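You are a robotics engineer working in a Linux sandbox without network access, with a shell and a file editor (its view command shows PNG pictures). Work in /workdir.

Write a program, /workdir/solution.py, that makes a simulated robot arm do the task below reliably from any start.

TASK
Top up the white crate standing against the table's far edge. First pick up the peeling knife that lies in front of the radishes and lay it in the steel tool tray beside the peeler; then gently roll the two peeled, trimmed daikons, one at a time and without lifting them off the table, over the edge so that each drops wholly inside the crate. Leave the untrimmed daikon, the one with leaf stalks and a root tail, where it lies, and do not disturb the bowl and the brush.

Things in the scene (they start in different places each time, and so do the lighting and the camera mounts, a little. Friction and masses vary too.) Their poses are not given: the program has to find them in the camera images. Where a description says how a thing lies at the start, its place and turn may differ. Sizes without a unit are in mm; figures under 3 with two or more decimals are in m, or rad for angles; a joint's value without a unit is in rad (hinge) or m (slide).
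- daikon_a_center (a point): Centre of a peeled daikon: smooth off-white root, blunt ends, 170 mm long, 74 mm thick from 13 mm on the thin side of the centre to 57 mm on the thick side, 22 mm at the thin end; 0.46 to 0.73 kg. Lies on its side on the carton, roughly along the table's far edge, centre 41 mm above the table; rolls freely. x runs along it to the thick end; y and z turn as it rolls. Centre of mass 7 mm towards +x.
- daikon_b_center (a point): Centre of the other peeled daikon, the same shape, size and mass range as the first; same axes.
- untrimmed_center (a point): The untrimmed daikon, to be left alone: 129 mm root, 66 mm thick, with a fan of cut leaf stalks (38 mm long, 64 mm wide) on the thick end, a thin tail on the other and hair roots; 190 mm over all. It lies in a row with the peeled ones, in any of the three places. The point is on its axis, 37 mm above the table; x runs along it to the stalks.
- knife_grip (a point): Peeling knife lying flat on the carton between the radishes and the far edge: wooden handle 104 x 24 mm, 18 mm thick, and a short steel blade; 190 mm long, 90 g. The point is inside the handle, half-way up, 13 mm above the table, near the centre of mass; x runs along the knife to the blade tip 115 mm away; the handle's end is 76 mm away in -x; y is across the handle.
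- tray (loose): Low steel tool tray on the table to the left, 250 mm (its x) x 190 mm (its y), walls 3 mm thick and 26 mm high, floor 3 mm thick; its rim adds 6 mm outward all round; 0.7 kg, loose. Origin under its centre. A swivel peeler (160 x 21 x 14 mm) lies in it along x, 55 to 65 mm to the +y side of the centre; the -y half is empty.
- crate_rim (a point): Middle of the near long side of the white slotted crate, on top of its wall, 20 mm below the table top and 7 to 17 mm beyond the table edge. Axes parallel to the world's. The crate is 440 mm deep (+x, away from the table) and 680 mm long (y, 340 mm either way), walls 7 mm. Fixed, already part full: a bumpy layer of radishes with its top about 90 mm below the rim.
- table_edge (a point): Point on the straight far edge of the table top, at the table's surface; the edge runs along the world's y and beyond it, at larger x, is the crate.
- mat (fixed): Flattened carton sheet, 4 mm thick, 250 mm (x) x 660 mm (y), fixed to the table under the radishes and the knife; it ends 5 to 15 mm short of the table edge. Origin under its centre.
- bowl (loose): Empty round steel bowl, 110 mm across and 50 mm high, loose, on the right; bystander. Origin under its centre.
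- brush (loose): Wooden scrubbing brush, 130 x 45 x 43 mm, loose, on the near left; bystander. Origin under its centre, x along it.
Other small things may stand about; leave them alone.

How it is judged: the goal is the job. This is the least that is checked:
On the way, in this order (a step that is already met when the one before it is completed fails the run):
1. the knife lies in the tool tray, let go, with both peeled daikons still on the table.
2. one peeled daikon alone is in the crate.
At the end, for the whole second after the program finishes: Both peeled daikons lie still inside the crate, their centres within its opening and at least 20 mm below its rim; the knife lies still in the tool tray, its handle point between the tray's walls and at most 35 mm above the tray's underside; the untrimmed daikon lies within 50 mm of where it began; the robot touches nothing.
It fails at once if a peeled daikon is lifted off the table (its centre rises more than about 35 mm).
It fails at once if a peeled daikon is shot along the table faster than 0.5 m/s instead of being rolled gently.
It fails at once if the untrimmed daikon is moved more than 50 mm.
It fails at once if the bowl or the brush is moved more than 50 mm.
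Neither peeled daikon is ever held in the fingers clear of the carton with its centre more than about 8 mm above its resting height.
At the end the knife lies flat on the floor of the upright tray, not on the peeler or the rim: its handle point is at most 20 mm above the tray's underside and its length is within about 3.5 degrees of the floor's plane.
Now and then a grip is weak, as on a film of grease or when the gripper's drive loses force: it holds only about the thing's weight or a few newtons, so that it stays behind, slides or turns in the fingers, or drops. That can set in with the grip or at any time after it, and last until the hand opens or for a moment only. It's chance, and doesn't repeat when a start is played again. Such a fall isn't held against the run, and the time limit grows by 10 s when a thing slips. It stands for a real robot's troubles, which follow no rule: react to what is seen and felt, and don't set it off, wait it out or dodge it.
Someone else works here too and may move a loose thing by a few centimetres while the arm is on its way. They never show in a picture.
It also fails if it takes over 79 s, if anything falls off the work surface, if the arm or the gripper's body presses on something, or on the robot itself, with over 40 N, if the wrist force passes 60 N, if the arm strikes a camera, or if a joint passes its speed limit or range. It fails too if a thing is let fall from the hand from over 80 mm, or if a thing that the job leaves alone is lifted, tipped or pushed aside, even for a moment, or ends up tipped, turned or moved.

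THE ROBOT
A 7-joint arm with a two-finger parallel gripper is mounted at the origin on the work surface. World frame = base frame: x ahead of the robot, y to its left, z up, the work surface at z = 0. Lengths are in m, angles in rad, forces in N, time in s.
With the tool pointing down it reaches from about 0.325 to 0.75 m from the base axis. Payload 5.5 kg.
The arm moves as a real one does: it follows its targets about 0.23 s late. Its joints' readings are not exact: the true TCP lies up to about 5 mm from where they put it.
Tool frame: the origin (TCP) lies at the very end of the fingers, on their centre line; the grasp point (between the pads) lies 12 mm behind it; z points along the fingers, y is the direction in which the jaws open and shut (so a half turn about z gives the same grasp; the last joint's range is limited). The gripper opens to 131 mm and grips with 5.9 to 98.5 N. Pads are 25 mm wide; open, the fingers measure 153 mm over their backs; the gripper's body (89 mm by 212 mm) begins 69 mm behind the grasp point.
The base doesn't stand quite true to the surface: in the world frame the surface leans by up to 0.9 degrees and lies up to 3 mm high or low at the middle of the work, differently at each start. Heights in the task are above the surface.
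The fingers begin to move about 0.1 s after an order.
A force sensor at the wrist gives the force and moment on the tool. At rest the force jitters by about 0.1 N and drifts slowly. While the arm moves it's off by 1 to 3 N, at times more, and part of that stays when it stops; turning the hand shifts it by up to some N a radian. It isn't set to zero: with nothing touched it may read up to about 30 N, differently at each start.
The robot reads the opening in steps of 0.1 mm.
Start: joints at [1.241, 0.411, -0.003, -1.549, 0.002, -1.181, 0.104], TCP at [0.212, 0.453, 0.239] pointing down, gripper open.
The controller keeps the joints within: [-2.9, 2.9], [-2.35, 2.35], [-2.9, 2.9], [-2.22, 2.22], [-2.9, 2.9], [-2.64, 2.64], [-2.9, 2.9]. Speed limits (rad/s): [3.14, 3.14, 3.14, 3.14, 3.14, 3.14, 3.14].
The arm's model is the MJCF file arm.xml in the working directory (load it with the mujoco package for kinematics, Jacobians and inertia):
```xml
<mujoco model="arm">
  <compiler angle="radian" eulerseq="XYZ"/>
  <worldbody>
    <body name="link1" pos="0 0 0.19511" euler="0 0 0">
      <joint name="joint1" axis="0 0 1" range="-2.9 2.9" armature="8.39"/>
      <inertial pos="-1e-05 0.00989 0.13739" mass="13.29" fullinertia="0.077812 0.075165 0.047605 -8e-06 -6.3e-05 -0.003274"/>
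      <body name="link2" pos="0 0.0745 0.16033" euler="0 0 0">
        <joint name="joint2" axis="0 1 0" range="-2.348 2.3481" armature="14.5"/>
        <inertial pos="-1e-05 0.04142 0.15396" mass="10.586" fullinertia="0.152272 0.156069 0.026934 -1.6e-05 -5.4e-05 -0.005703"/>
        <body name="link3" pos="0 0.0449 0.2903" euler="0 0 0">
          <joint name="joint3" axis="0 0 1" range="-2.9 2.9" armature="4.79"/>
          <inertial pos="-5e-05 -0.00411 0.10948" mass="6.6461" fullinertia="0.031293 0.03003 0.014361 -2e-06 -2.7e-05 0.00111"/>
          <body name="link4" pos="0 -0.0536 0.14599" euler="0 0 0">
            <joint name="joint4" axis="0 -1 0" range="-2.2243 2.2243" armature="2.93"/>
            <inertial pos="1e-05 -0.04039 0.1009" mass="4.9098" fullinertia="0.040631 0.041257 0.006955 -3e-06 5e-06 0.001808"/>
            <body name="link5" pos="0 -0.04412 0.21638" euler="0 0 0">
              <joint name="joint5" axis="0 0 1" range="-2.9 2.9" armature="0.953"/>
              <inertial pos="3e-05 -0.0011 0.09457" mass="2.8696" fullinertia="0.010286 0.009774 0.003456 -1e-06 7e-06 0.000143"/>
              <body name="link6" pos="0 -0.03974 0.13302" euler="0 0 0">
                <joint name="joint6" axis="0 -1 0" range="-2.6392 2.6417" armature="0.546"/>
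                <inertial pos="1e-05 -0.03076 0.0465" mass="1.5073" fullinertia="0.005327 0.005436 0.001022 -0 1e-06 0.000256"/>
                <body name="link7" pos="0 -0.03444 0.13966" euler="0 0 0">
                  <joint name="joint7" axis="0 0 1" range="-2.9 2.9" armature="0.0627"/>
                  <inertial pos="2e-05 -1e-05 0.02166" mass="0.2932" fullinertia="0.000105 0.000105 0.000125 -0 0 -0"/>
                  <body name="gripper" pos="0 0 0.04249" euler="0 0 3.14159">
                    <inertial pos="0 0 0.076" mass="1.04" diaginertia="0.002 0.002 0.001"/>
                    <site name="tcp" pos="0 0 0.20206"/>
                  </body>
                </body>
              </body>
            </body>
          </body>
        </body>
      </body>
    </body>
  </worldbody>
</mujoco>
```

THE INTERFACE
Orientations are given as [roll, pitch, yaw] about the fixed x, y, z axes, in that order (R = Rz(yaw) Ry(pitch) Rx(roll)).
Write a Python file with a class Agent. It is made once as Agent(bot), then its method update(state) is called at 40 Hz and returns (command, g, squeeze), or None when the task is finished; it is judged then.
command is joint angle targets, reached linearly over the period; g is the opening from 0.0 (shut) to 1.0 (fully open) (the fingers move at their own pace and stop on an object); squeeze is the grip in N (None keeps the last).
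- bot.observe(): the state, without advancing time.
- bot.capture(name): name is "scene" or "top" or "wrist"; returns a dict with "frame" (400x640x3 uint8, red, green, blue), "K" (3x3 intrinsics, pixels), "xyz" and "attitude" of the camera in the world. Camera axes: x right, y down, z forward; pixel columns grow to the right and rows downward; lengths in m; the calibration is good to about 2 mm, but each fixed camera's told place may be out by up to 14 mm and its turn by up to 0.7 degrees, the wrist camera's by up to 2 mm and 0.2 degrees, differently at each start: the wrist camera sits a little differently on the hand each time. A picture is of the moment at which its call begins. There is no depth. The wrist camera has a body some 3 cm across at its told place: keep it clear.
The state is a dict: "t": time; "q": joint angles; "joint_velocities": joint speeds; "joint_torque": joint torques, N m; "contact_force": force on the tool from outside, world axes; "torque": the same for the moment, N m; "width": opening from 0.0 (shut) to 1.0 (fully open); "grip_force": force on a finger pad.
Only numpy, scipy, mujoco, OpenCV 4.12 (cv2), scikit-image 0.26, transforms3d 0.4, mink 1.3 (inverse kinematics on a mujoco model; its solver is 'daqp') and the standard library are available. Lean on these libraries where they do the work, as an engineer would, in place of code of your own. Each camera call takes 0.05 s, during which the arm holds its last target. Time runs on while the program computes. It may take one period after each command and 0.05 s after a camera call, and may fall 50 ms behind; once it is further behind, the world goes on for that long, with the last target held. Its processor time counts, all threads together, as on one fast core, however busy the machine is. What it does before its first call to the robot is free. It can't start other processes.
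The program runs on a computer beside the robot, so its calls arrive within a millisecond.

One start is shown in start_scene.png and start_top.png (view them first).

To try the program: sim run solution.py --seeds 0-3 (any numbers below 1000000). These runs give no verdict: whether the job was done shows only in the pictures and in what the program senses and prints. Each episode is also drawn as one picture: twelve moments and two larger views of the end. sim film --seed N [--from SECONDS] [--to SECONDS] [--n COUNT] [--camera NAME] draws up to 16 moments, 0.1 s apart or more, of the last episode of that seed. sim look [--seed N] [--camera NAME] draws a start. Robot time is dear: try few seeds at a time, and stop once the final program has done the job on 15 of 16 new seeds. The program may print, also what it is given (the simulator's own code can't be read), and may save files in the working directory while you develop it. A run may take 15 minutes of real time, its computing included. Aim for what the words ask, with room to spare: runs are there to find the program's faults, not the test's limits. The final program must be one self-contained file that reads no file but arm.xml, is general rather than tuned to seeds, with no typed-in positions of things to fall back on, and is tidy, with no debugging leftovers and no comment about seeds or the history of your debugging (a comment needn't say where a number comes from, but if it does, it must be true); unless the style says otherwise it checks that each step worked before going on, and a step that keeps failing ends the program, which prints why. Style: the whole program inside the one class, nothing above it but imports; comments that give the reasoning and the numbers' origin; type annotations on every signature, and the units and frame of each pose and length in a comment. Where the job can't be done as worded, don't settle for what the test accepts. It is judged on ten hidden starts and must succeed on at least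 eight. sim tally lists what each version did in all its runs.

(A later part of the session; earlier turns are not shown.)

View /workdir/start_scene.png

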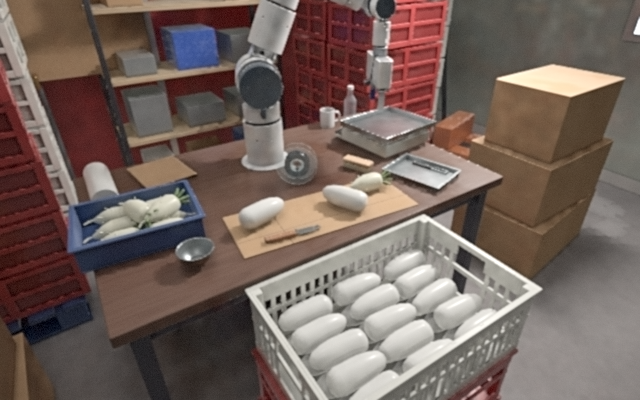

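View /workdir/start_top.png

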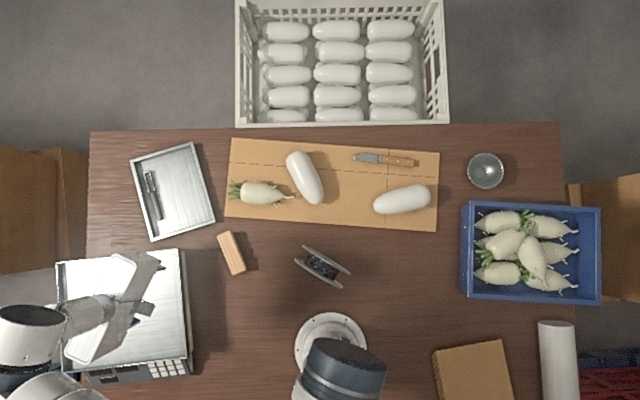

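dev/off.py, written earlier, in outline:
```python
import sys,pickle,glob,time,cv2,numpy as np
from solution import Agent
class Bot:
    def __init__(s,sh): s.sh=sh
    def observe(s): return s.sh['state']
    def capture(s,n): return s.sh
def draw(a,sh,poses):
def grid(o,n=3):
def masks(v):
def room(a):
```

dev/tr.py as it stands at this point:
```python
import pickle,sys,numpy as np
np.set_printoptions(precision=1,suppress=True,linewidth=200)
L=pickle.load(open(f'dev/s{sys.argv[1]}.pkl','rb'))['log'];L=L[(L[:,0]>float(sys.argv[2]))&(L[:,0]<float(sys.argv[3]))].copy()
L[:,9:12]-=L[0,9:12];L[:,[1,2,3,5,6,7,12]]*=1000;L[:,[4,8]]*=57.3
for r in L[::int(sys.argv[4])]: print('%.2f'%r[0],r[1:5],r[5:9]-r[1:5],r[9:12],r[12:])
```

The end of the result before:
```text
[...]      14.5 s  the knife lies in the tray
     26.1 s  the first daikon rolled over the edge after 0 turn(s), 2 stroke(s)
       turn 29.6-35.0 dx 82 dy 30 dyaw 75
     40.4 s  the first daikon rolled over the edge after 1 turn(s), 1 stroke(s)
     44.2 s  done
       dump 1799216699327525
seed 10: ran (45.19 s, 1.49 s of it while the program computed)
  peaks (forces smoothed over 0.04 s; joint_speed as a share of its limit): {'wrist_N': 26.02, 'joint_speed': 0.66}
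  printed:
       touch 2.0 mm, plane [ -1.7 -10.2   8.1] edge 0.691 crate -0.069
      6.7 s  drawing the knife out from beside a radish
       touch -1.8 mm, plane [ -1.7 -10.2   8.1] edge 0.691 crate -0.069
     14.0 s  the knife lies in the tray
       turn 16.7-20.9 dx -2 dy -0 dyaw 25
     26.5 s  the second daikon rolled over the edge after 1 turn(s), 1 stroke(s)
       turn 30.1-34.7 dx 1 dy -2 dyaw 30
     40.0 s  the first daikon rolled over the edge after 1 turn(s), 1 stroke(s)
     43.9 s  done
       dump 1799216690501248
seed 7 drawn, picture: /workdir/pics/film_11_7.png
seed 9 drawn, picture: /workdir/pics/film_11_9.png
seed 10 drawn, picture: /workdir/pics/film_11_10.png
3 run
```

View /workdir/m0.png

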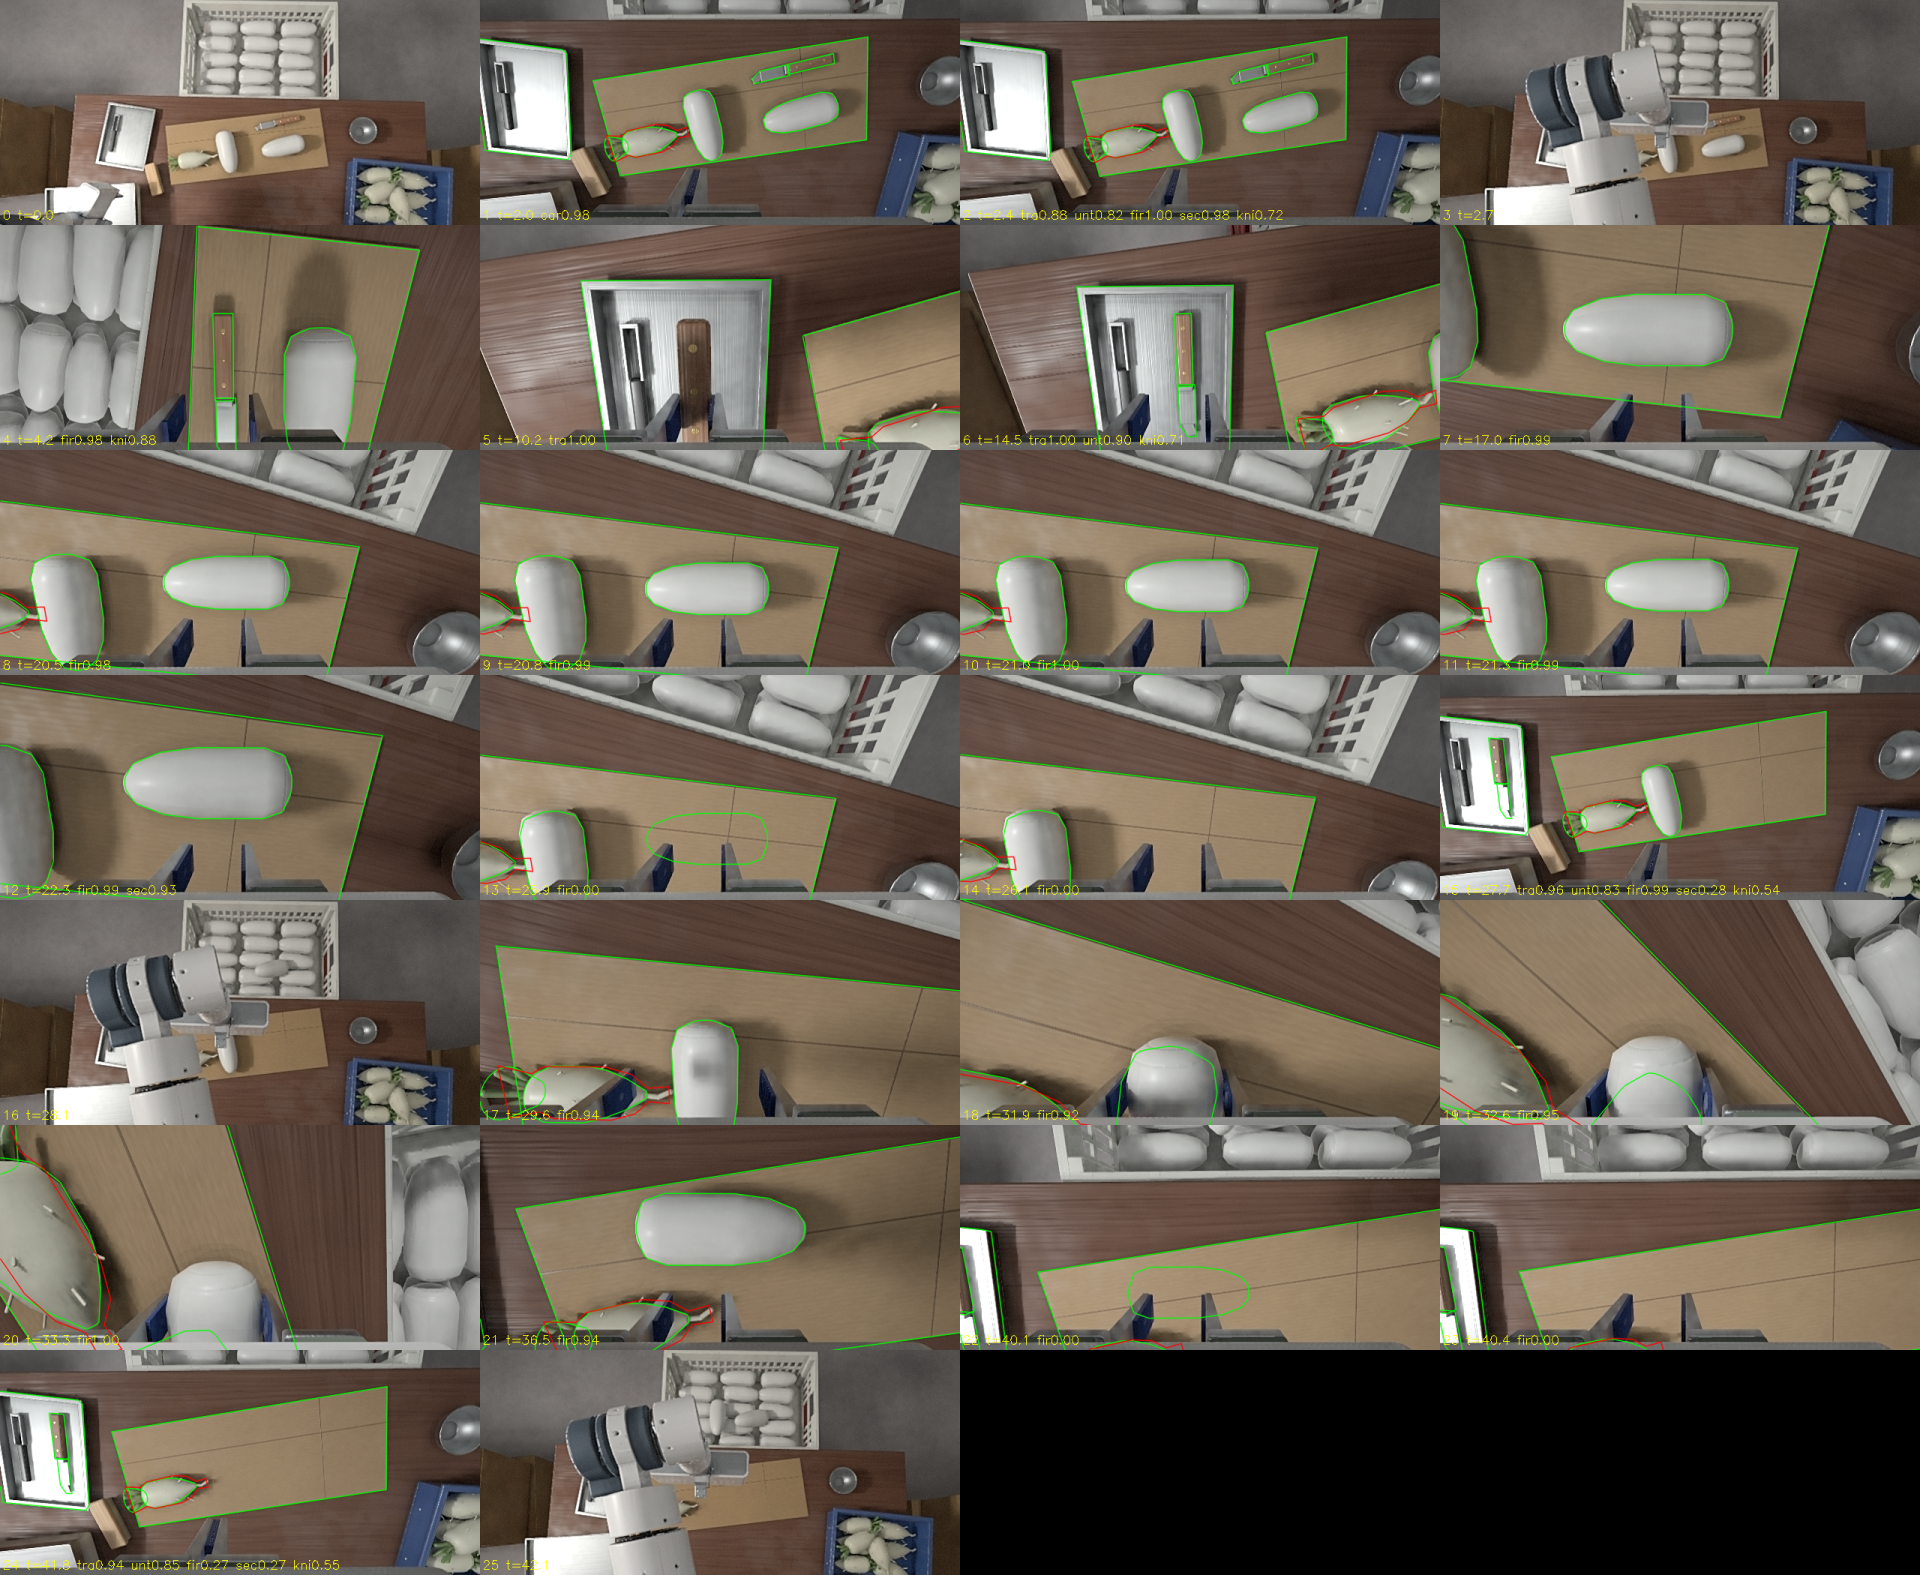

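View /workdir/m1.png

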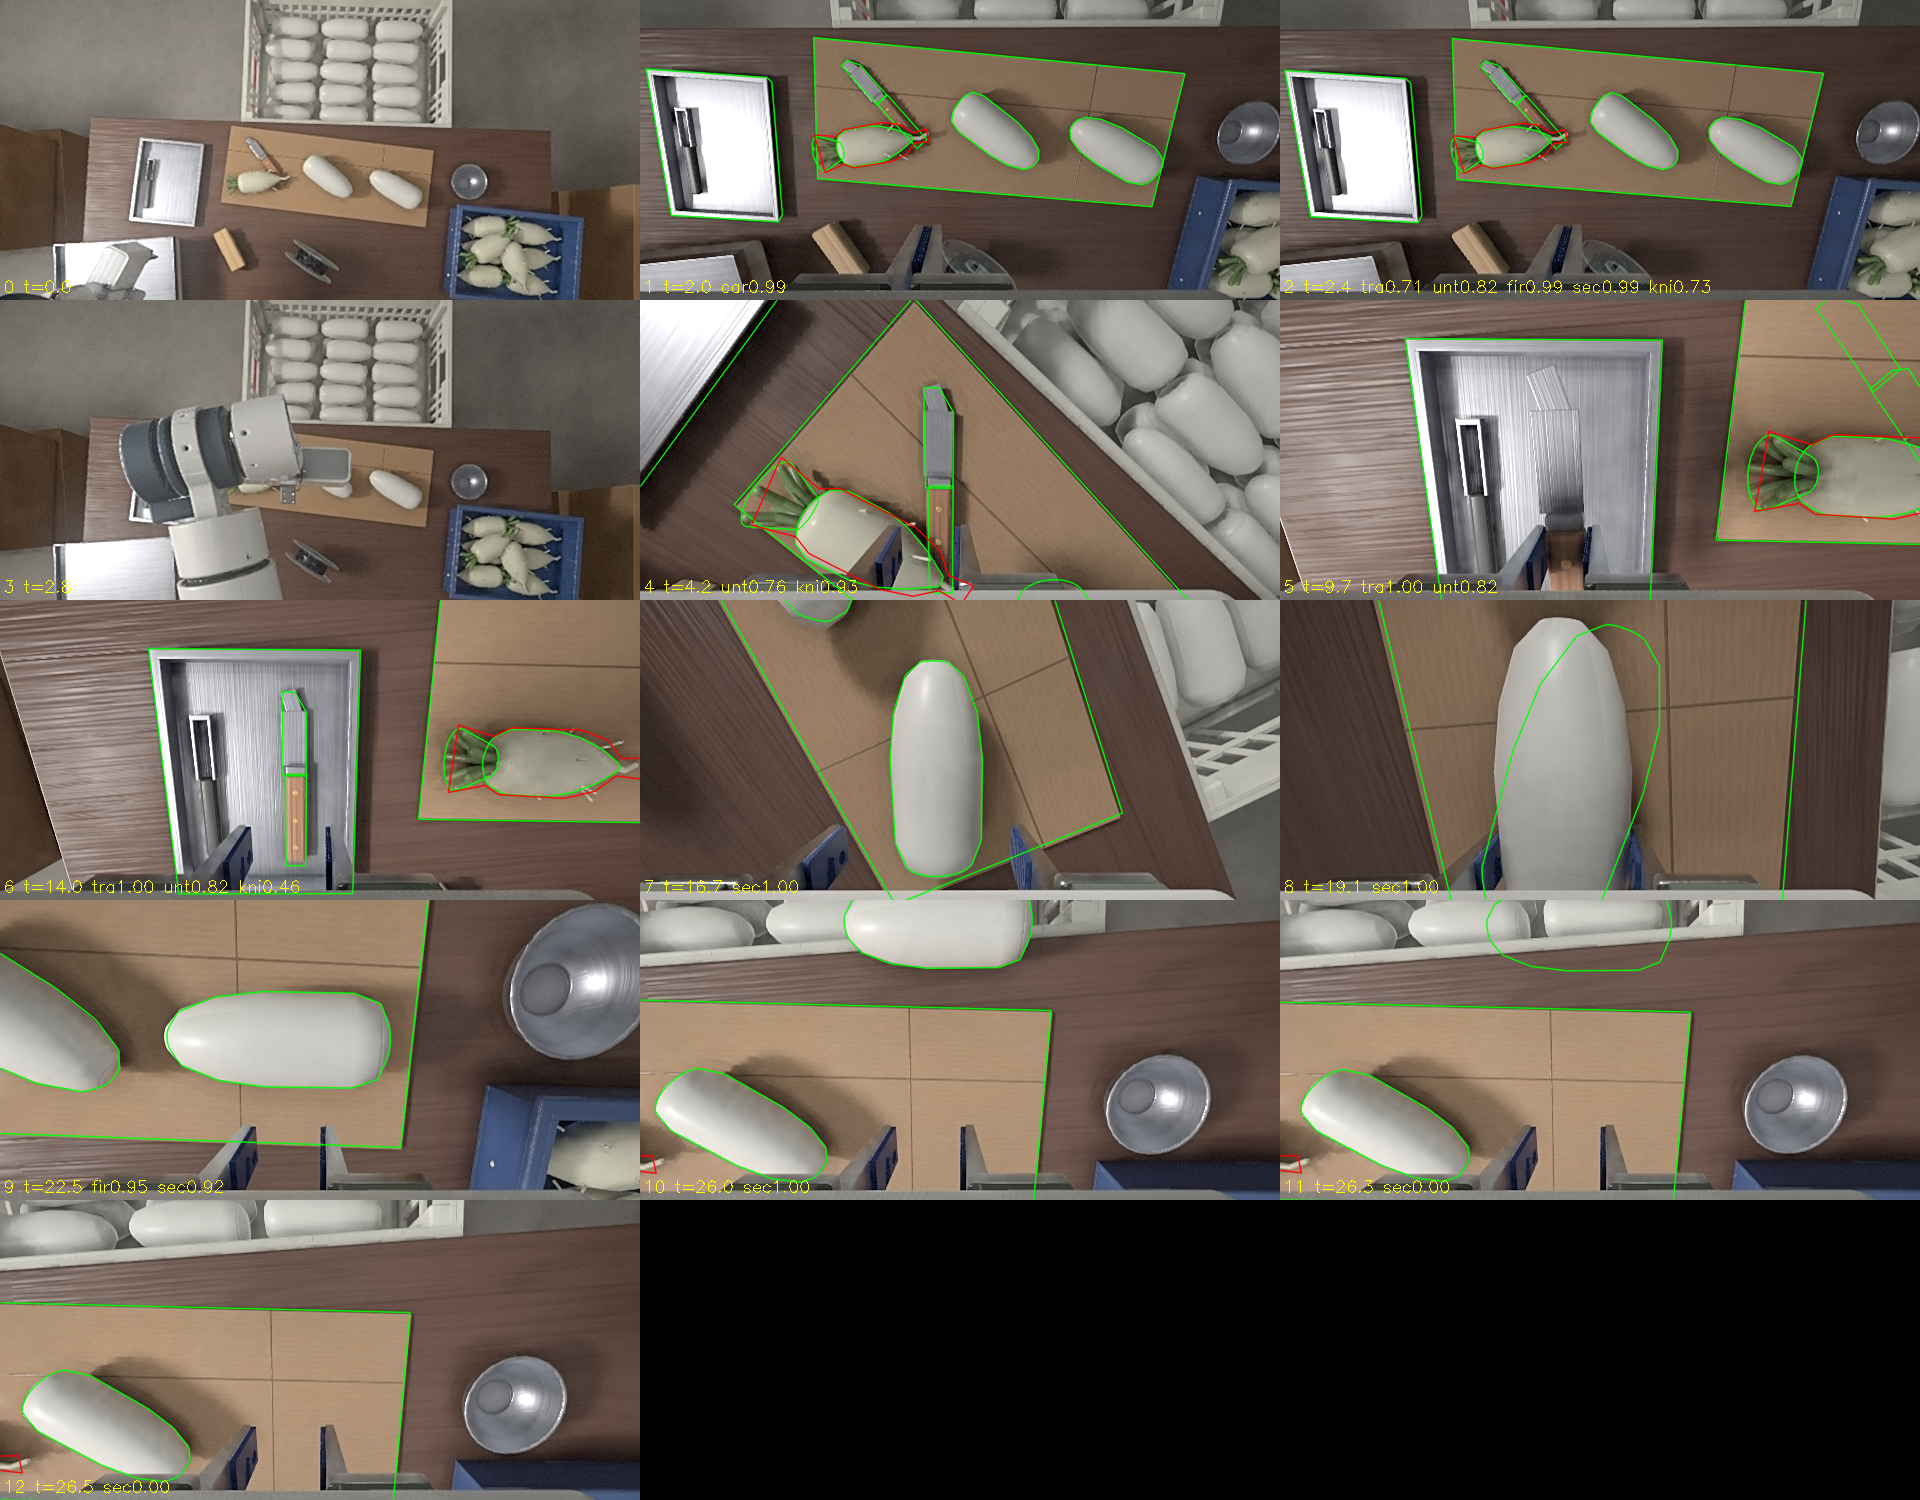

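```bash
cd /workdir; cat > dev/aud.py <<'E'
import sys;sys.path.insert(0,'dev')
from off import *
from scipy import ndimage
o=[]
for sd in sys.argv[1].split(','):
    D=pickle.load(open(f'dev/s{sd}.pkl','rb'));S=D['shots'];L=D['log']
    W=[s for s in S if s['name']=='wrist' and s['xyz'][2]>.55];T=[s for s in S if s['name']=='top']
    f,l=W[1],W[-1]
    sc=np.array([1e3,1e3,57.3])
    d={n:np.round((l['poses'][n]-f['poses'][n])*sc,1) for n in('untrimmed','tray') if n in l['poses'] and n in f['poses']}
    F=np.linalg.norm(L[:,9:12]-np.median(L[:,9:12],0),axis=1);lab,n=ndimage.label(F>14)
    pk=[(round(float(L[lab==i,0][0]),1),int(F[lab==i].max())) for i in range(1,n+1)]
    a=Agent(Bot(f));kn=a._to_local(l['poses']['tray'],l['poses']['knife'][:2])*1e3 if 'knife' in l['poses'] else None
    print(sd,'T %.1f'%L[-1,0],d,'knife',kn,'peaks',pk)
    g=lambda s:cv2.GaussianBlur(s['frame'],(0,0),.8).astype(np.float32)
    A,B=g(f),g(l)
    _,M=cv2.findTransformECC(A[:220].mean(2),B[:220].mean(2),np.eye(2,3,dtype=np.float32),cv2.MOTION_TRANSLATION)
    B=cv2.warpAffine(B,M,(640,400),flags=cv2.INTER_LINEAR|cv2.WARP_INVERSE_MAP)
    df=np.uint8(np.clip(128+2*(B*np.median(A/(B+1))-A),0,255))[:280,:,::-1]
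    cr=cv2.resize(T[-1]['frame'][:140,190:510,::-1],(640,280),interpolation=cv2.INTER_CUBIC)
    im=np.hstack([l['frame'][:280,:,::-1],df,cr]);cv2.putText(im,sd,(5,25),0,.9,(0,255,255),2);o.append(im)
cv2.imwrite('m0.png',np.vstack(o))
E
python dev/aud.py 7,9,10; python dev/tr.py 10 6.4 8.2 3; python dev/tr.py 9 31.4 34.8 4; python dev/tr.py 7 18.1 19.8 2
```

View /workdir/m0.png

View /workdir/pics/film_11_7.png

```text
7 T 44.2 {'untrimmed': array([-0. ,  0.2, -0.1]), 'tray': array([0.5, 4.6, 0.7])} knife [ 20.206 -44.469] peaks []
9 T 45.1 {'untrimmed': array([ 0.1, -0.3,  0.2]), 'tray': array([ 0.1, -0. , -0.1])} knife [ 21.562 -44.846] peaks [(6.7, 17), (31.9, 16), (33.3, 25), (34.1, 14), (34.2, 14)]
10 T 43.9 {'untrimmed': array([ -8.5,  -0.2, -15.4]), 'tray': array([ 2.4, 16.4, -0.2])} knife [-22.737 -48.075] peaks [(6.5, 24), (12.2, 14), (32.1, 27)]
6.42 [554.3 175.9   8.2  39.7] [ 0.2 -0.1 -3.1  0. ] [0. 0. 0.] [34.   5.6]
6.49 [554.3 175.9   8.2  39.7] [-0.3  0.4 -3.1 -0. ] [-4.5  6.   4. ] [32.4  7.7]
6.57 [554.3 175.9   8.2  39.7] [-1.7  2.4 -3.2  0.2] [-3.2  5.6  3.8] [24.1 42.4]
6.64 [554.3 175.9   8.2  39.7] [-1.5  2.1 -3.2  0.1] [-5.2 10.2  5. ] [24.2 40.4]
6.72 [554.9 175.9   9.5  39.7] [-2.1  2.2 -4.5  0.1] [-4.5  8.3  4.3] [24.2 41.1]
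6.79 [556.8 175.9   9.7  39.7] [-4.1  2.2 -4.7  0.1] [-2.8  7.9  2.5] [24.1 41.2]
6.87 [558.8 175.9   9.9  39.7] [-6.1  2.1 -4.9  0.1] [-1.7  9.7  1.1] [24.1 40.1]
6.94 [560.3 175.9  10.   39.7] [-7.5  1.9 -4.9  0.1] [ 1.3  6.1 -5.7] [24.1 39.5]
7.02 [560.3 175.9  10.   39.7] [-7.2 -0.4 -4.4  0. ] [  2.2  -1.7 -12.4] [24.1 39.1]
7.09 [560.3 175.9  11.1  39.7] [-5.2  0.9 -3.9  0. ] [  2.4  -0.3 -12.3] [24.1 39.1]
7.17 [560.3 175.9  15.   39.7] [-3.1  1.9 -6.6  0.1] [  3.2  -0.5 -13.2] [24.1 39.1]
7.24 [560.3 175.9  22.7  39.7] [ -2.3   0.8 -13.5   0.1] [  3.2  -0.9 -12.7] [24.1 39.1]
7.32 [560.3 175.9  34.   39.7] [ -2.8   0.2 -24.2   0. ] [  3.4  -0.8 -13.3] [24.1 39.1]
7.39 [560.3 175.9  47.9  39.7] [ -3.8  -0.8 -34.8   0. ] [  2.4  -1.2 -14.5] [24.1 39.1]
7.47 [560.3 175.9  63.1  39.7] [ -2.6  -0.7 -41.4  -0. ] [  2.8   0.1 -13.2] [24.1 39.1]
7.54 [560.3 175.9  78.1  39.7] [ -1.2  -0.1 -44.7  -0. ] [  2.5  -0.7 -12.4] [24.1 39.1]
7.62 [560.3 175.9  91.2  39.7] [ -0.2   0.1 -44.5  -0. ] [  2.8  -0.8 -11.9] [24.1 39.1]
7.69 [560.3 175.9 101.4  39.7] [  0.2   0.3 -40.9  -0. ] [  3.3  -1.3 -11.8] [24.1 39.1]
7.77 [560.3 175.9 107.8  39.7] [  0.5   0.4 -33.9  -0. ] [  2.7  -0.8 -11.7] [24.1 39.1]
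7.84 [560.3 175.9 110.7  39.7] [  0.8   0.4 -24.7  -0. ] [  3.   -0.8 -10.9] [24.1 39.1]
7.92 [560.3 175.9 111.1  39.7] [  1.    0.5 -15.4  -0. ] [  2.8  -1.2 -10.8] [24.1 39.1]
7.99 [560.3 175.9 111.1  39.7] [ 0.9  0.4 -8.8 -0. ] [  3.   -1.3 -11.2] [24.1 39.1]
8.07 [560.3 175.9 111.1  39.7] [ 0.4  0.2 -5.2 -0. ] [  2.8  -0.8 -11.7] [24.1 39.1]
8.14 [560.3 175.9 111.1  39.7] [-0.1  0.1 -3.3 -0. ] [  2.7  -0.1 -12. ] [24.1 39.1]
31.41 [443.2 230.4  27.1  23.5] [0.3 0.5 0.9 0.1] [0. 0. 0.] [82.1  0. ]
31.51 [443.2 230.4  27.1  23.5] [0.3 0.4 0.7 0.1] [-0.8 -0.1  3.3] [73.1 14. ]
31.61 [443.4 230.4  28.2  23.5] [ 0.1  0.4 -0.4  0.1] [-1.5 -0.1  7.8] [73.1 14. ]
31.71 [446.1 230.4  28.3  23.5] [-2.6  0.4 -0.5  0.1] [-2.  -0.2  7.8] [73.1 14. ]
31.81 [452.  230.5  28.5  23.6] [-8.5  0.3 -0.6 -0.1] [-1.8  0.   8.2] [73.1 14. ]
31.91 [458.7 231.1  28.7  24.8] [-15.2  -0.3  -0.9  -1.2] [-5.2 -1.1 14.7] [73.1 14. ]
32.01 [464.4 232.8  29.   27.8] [-17.9  -1.2  -1.2  -3.7] [-4.5 -1.6 10.9] [73.1 14. ]
32.11 [468.9 234.9  29.1  31.8] [-16.6  -2.3  -1.4  -6.5] [-2.9 -0.6  6.7] [73.1 14. ]
32.21 [473.8 236.8  29.1  35.7] [-16.2  -3.1  -1.5  -8.1] [-2.6 -0.6  5.5] [73.1 14. ]
32.31 [480.  238.   29.1  38. ] [-17.5  -2.6  -1.5  -7.3] [-2.2 -1.1  3.6] [73.1 14. ]
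32.46 [486.8 237.9  29.1  38.9] [-17.2  -0.1  -1.6  -4. ] [-1.9 -0.8  3.2] [73.1 14. ]
32.56 [492.9 236.3  29.1  41.2] [-18.7   2.5  -1.6  -4.3] [-2.4 -0.1  2.4] [73.1 14. ]
32.66 [497.3 233.3  29.   45. ] [-17.2   5.7  -1.6  -6.4] [-1.6 -0.   2.2] [73.1 14. ]
32.76 [500.3 229.9  29.   49.4] [-14.6   8.3  -1.7  -8.4] [-1.1  0.5  3.1] [73.1 14. ]
32.86 [501.9 225.7  29.   53.8] [-11.4  10.6  -1.8  -9.6] [-0.2  1.9  4.1] [73.1 14. ]
32.96 [501.8 220.1  29.1  57.2] [-7.6 13.3 -1.8 -9.3] [-1.1  1.8  3.9] [73.1 14. ]
33.11 [500.9 213.7  29.1  59.4] [-3.5 13.9 -1.8 -5.9] [-0.6  2.1  2. ] [73.1 14. ]
33.21 [499.4 208.   29.1  62.3] [-0.2 15.8 -1.9 -6.2] [1.3 2.9 5.5] [73.1 14. ]
33.31 [497.2 203.3  29.6  66.3] [ 2.8 17.1 -2.5 -7.6] [-0.4  8.5 24.1] [73.1 14. ]
33.41 [494.8 199.1  29.9  70.5] [ 5.1 16.9 -2.7 -8.8] [ 2.6  7.6 18.5] [73.1 14. ]
33.51 [492.4 194.8  29.9  74.6] [ 5.7 15.8 -2.7 -9.5] [ 2.9  6.3 16.1] [73.1 14. ]
33.61 [490.  190.5  30.   78.7] [ 5.8 15.5 -2.7 -9.8] [ 2.4  6.9 14.6] [73.1 14. ]
33.71 [488.  186.9  30.   82. ] [ 5.4 14.5 -2.6 -9.1] [ 3.   6.2 13.8] [73.1 14. ]
33.86 [487.1 185.3  30.   83.4] [ 2.9  9.8 -2.6 -5.1] [ 2.4  5.4 13.3] [73.1 14. ]
33.96 [487.1 185.2  30.   83.5] [ 1.4  7.2 -2.5 -2.8] [ 2.2  5.4 12.5] [73.1 14. ]
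34.06 [487.1 185.2  30.   83.5] [ 0.5  5.6 -2.5 -1.3] [ 1.9  5.5 12.8] [73.1 14. ]
34.16 [487.1 185.2  30.   83.5] [ 0.1  4.8 -2.5 -0.5] [ 2.1  5.2 12.6] [73.1 14. ]
34.26 [487.1 185.2  30.   83.5] [-0.2  4.5 -2.5 -0.1] [ 2.8  5.8 12.6] [73.1 14. ]
34.36 [487.1 185.2  30.   83.5] [-0.2  4.3 -2.5  0.1] [ 2.4  5.3 12.8] [73.1 14. ]
34.46 [487.1 185.2  30.   83.5] [-0.3  4.2 -2.5  0.1] [ 2.3  5.7 12.8] [73.1 14. ]
34.56 [487.1 185.2  30.   83.5] [-0.3  4.2 -2.5  0.2] [ 2.4  5.8 12.8] [73.1 14. ]
34.66 [487.1 185.2  30.   83.5] [-0.3  4.2 -2.5  0.2] [ 2.7  5.7 12.8] [73.1 14. ]
34.76 [487.1 185.2  30.   83.5] [-0.3  4.2 -2.5  0.2] [ 2.3  5.7 12.7] [73.1 14. ]
18.12 [ 424.7 -172.9   10.    15.7] [0.1 0.3 6.1 0.1] [0. 0. 0.] [40.  0.]
18.17 [ 424.7 -172.9   10.    15.7] [0.3 0.2 4.3 0.1] [0.1 0.2 0.3] [40.  0.]
18.22 [ 424.7 -172.9   10.    15.7] [0.5 0.2 3.1 0.1] [ 0.  -0.5  0.7] [40.  0.]
18.27 [ 424.9 -172.9   10.    15.7] [0.5 0.1 2.3 0.1] [ 0.3 -0.3  0.8] [40.  0.]
18.32 [ 425.7 -172.6   10.    15.7] [-0.3 -0.3  1.8  0. ] [ 0.1 -0.1  0.7] [40.  0.]
18.37 [ 427.1 -172.2   10.    15.7] [-1.8 -0.8  1.4  0. ] [-0.2 -0.3  0.9] [40.  0.]
18.42 [ 429.2 -171.7   10.1   15.7] [-3.8 -1.4  1.1  0. ] [ 0.  -0.3  0.9] [40.  0.]
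18.47 [ 431.9 -170.9   10.1   15.7] [-6.7 -2.   0.7 -0. ] [0. 0. 1.] [40.  0.]
18.52 [ 436.3 -169.7   13.1   15.7] [-11.5  -3.2  -2.9  -0.1] [ 0.2 -0.1  0.7] [40.  0.]
18.57 [ 442.  -168.    19.2   15.7] [-17.4  -4.8  -9.5  -0.2] [-1.3  0.1  0.4] [40.  0.]
18.62 [ 447.8 -166.4   25.2   15.7] [-21.5  -6.5 -15.5  -0.3] [-0.2 -0.7 -0.1] [40.  0.]
18.67 [ 453.6 -164.8   31.3   15.7] [-24.5  -7.5 -20.2  -0.3] [-0.2 -0.3 -0.4] [40.  0.]
18.72 [ 459.4 -163.2   37.3   15.7] [-26.2  -7.9 -23.8  -0.2] [-0.2 -0.2  0.9] [40.  0.]
18.77 [ 465.3 -161.5   43.4   15.7] [-28.9  -8.1 -27.4  -0.2] [-2.4 -1.5  1. ] [40.   1.2]
18.82 [ 472.  -159.6   49.3   15.7] [-31.4  -8.2 -30.3  -0.2] [-1.8 -1.2  2.1] [40.   1.1]
18.87 [ 479.6 -157.5   55.1   15.7] [-34.   -8.8 -31.6  -0.1] [-1.5 -0.8  2.9] [40.   0.9]
18.92 [ 486.8 -155.4   59.7   15.7] [-35.   -9.2 -31.2  -0.1] [-0.4  0.4  1.4] [40.  0.]
18.97 [ 492.6 -153.8   63.    15.7] [-35.1  -9.3 -28.9  -0.1] [-2.  -1.2  2.7] [40.   1.1]
19.02 [ 496.5 -152.7   64.9   15.7] [-32.7  -8.8 -25.4  -0.1] [-0.5 -0.2  0.4] [40.   0.1]
19.07 [ 498.4 -152.2   65.8   15.7] [-27.3  -7.4 -21.2  -0. ] [-0.9 -0.6  3.9] [40.   1.4]
19.12 [ 498.5 -152.1   65.9   15.7] [-21.5  -5.8 -16.7  -0. ] [-1.1 -0.6  4.5] [40.   1.6]
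19.17 [ 498.5 -152.1   66.1   15.7] [-15.7  -4.3 -13.2  -0. ] [ 1.3 -0.5  1.1] [40.   0.3]
19.22 [ 498.5 -152.1   67.4   15.7] [-11.2  -2.9 -11.3   0. ] [ 0.6 -0.9  2.3] [40.   0.8]
19.27 [ 498.5 -152.1   70.4   15.7] [ -7.9  -2.  -11.9   0. ] [ 0.8 -0.2  1.7] [40.  0.]
19.32 [ 498.5 -152.1   75.1   15.7] [ -6.   -1.2 -15.    0. ] [ 0.6 -0.3  0.5] [40.  0.]
19.37 [ 498.5 -152.1   81.1   15.7] [ -5.1  -0.6 -19.3   0. ] [0.2 0.3 0.2] [40.  0.]
19.42 [ 498.5 -152.1   87.8   15.7] [ -4.4  -0.4 -23.6  -0. ] [-0.2 -0.4 -0.1] [40.  0.]
19.47 [ 498.5 -152.1   94.5   15.7] [ -3.5  -0.2 -26.8  -0. ] [ 0.1 -0.2  0.1] [40.  0.]
19.52 [ 498.5 -152.1  100.5   15.7] [ -2.7  -0.2 -28.2  -0. ] [-0.4  0.4 -0.3] [40.  0.]
19.57 [ 498.5 -152.1  105.1   15.7] [ -1.8  -0.2 -27.5  -0. ] [0.1 0.2 0.4] [40.  0.]
19.62 [ 498.5 -152.1  108.1   15.7] [ -1.1  -0.2 -24.6  -0. ] [ 0.1 -0.1  0.5] [40.  0.]
19.67 [ 498.5 -152.1  109.4   15.7] [ -0.4  -0.2 -20.   -0. ] [ 0.1 -0.1  0.6] [40.  0.]
19.72 [ 498.5 -152.1  109.7   15.7] [  0.2  -0.3 -14.8  -0. ] [ 0.5 -0.5  1.2] [40.  0.]
19.77 [ 498.8 -152.   110.1   15.7] [  0.3  -0.4 -10.7  -0. ] [ 0.1 -0.4  1. ] [40.  0.]
```

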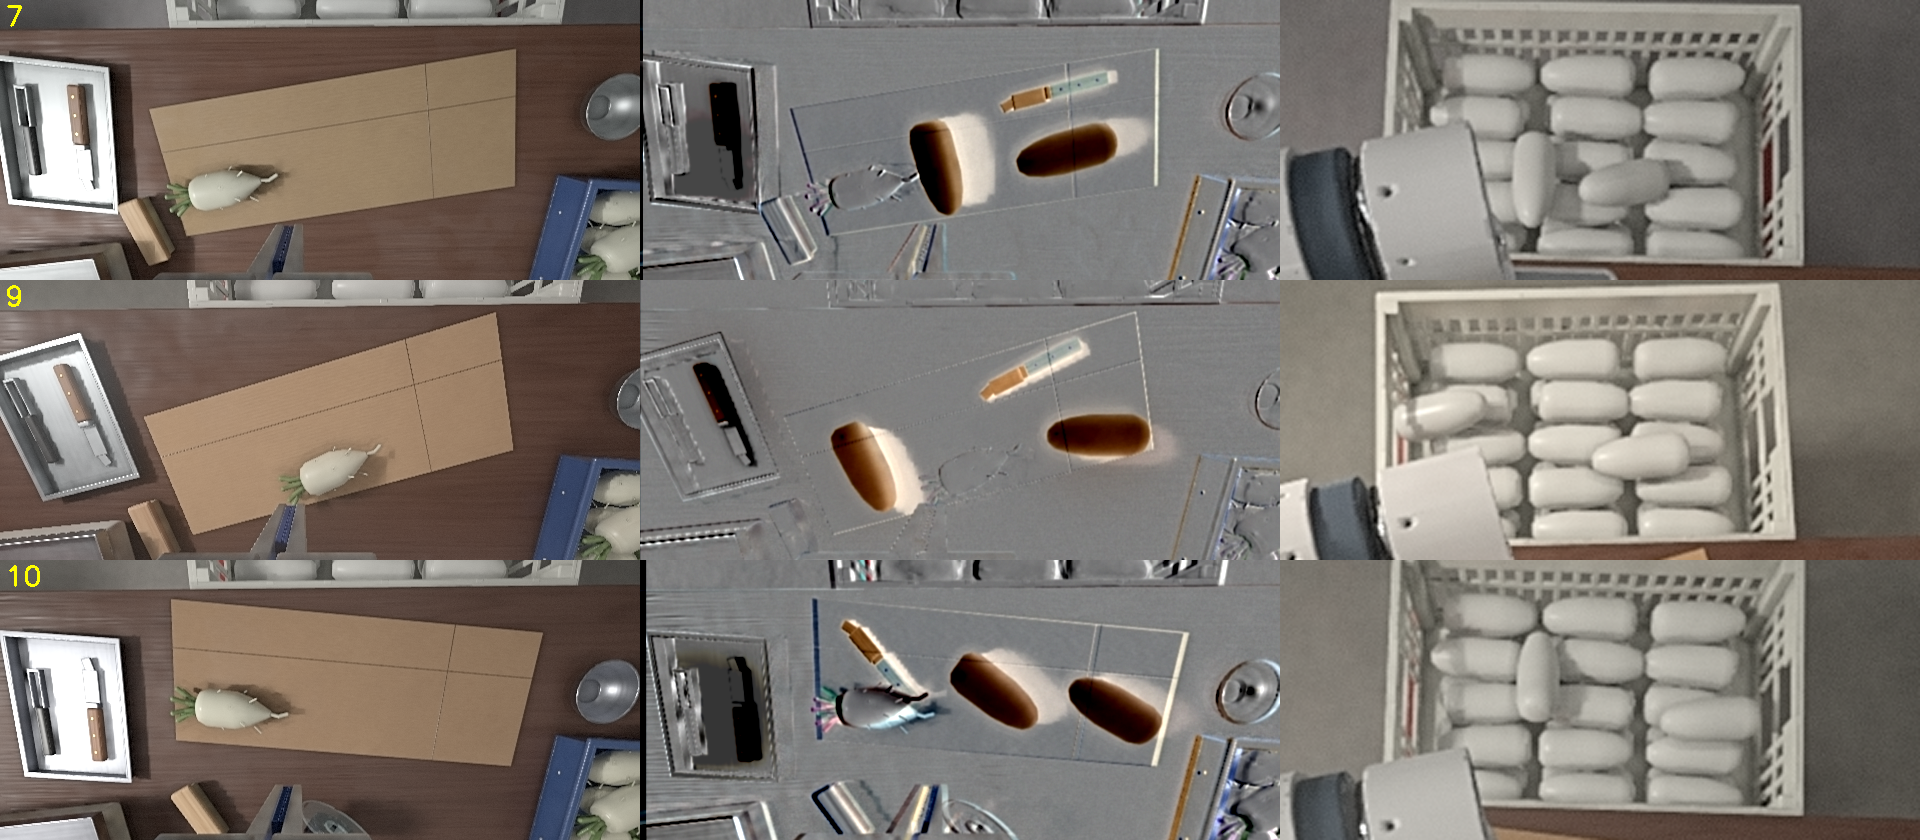

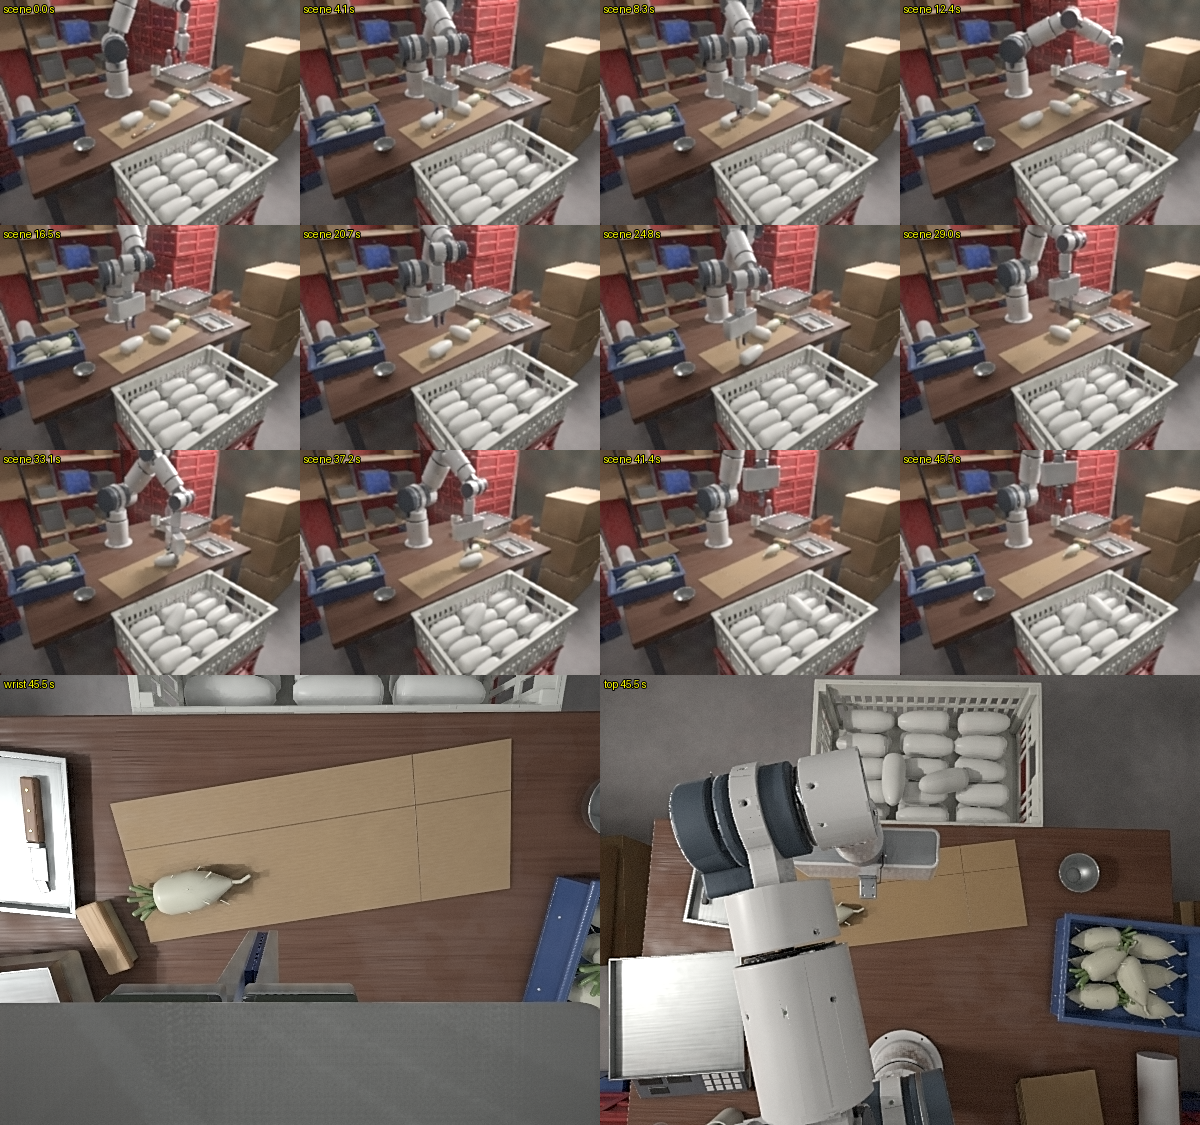

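```bash
cd /workdir; sim film --seed 9 --from 38.8 --to 41.8 --n 16 --camera scene; python - <<'E'
import sys;sys.path.insert(0,'dev')
from off import *
for sd in (7,9,10):
    D=pickle.load(open(f'dev/s{sd}.pkl','rb'));S=D['shots']
    print(sd,S[-1]['poses']['carton'],S[-1]['crate'])
    for k,n,p,q in D['notes']:
        if 'daikon' in n and q>.6: print('  ',k,'%.2f'%S[k]['state']['t'],n,p*[1e3,1e3,57.3])
E
```

```text
picture: /workdir/pics/part_1_9.png
7 [0.481 0.01  0.153] -0.034999999999999976
   2 2.37 first daikon [ 478.562 -142.154  -74.395]
   2 2.37 second daikon [449.267  83.46   14.22 ]
   4 4.24 first daikon [ 477.85  -143.861  -74.083]
   7 16.97 first daikon [ 476.969 -142.634  -74.291]
   8 20.54 first daikon [ 554.929 -119.971  -74.254]
   9 20.79 first daikon [ 547.338 -121.949  -74.168]
   10 21.04 first daikon [ 552.091 -120.733  -74.07 ]
   11 21.29 first daikon [ 553.228 -120.306  -74.139]
   12 22.34 first daikon [ 549.979 -121.018  -74.28 ]
   12 22.34 second daikon [444.937  81.998  13.264]
   15 27.72 first daikon [449.289  83.456  14.104]
   17 29.57 first daikon [449.849  83.287  14.322]
   18 31.88 first daikon [463.368  72.463  26.111]
   19 32.61 first daikon [491.855  82.063  52.646]
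   20 33.33 first daikon [524.821 104.461  81.532]
   21 36.53 first daikon [532.438 113.758  89.995]
9 [0.472 0.026 0.272] -0.065
   2 2.42 first daikon [412.453 216.296  23.38 ]
   2 2.42 second daikon [ 473.133 -199.623  -90.255]
   4 4.28 second daikon [ 470.021 -200.689  -89.821]
   7 17.33 second daikon [ 470.784 -199.605  -89.597]
   8 20.88 second daikon [ 628.308 -197.951  -89.531]
   9 21.13 second daikon [ 640.079 -197.856  -89.429]
   10 21.38 second daikon [ 634.735 -198.05   -89.401]
   11 21.63 second daikon [ 635.549 -198.072  -89.57 ]
   12 22.53 second daikon [ 633.457 -198.009  -89.412]
   15 28.11 first daikon [412.568 216.312  23.478]
   17 29.96 first daikon [411.125 216.441  23.494]
   18 32.31 first daikon [432.087 216.75   30.864]
   19 33.03 first daikon [473.929 202.857  50.952]
   20 33.76 first daikon [483.175 164.823  74.674]
   21 37.43 first daikon [483.308 153.67   83.071]
10 [ 0.519 -0.017 -0.084] -0.069
   2 2.41 first daikon [510.474 -17.643  53.938]
   2 2.41 second daikon [ 483.842 -227.17  -118.304]
   7 16.72 second daikon [ 480.788 -229.461 -118.294]
   8 19.07 second daikon [ 476.312 -229.13  -100.017]
   9 22.47 first daikon [508.987 -18.114  53.264]
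   9 22.47 second daikon [ 479.852 -228.511  -93.469]
   10 26.04 second daikon [ 699.072 -239.905  -92.948]
   13 28.27 first daikon [510.525 -17.549  53.875]
   15 30.13 first daikon [508.658 -19.8    53.862]
   16 32.54 first daikon [508.327 -23.092  73.698]
   17 36.24 first daikon [509.071 -20.467  84.025]
```

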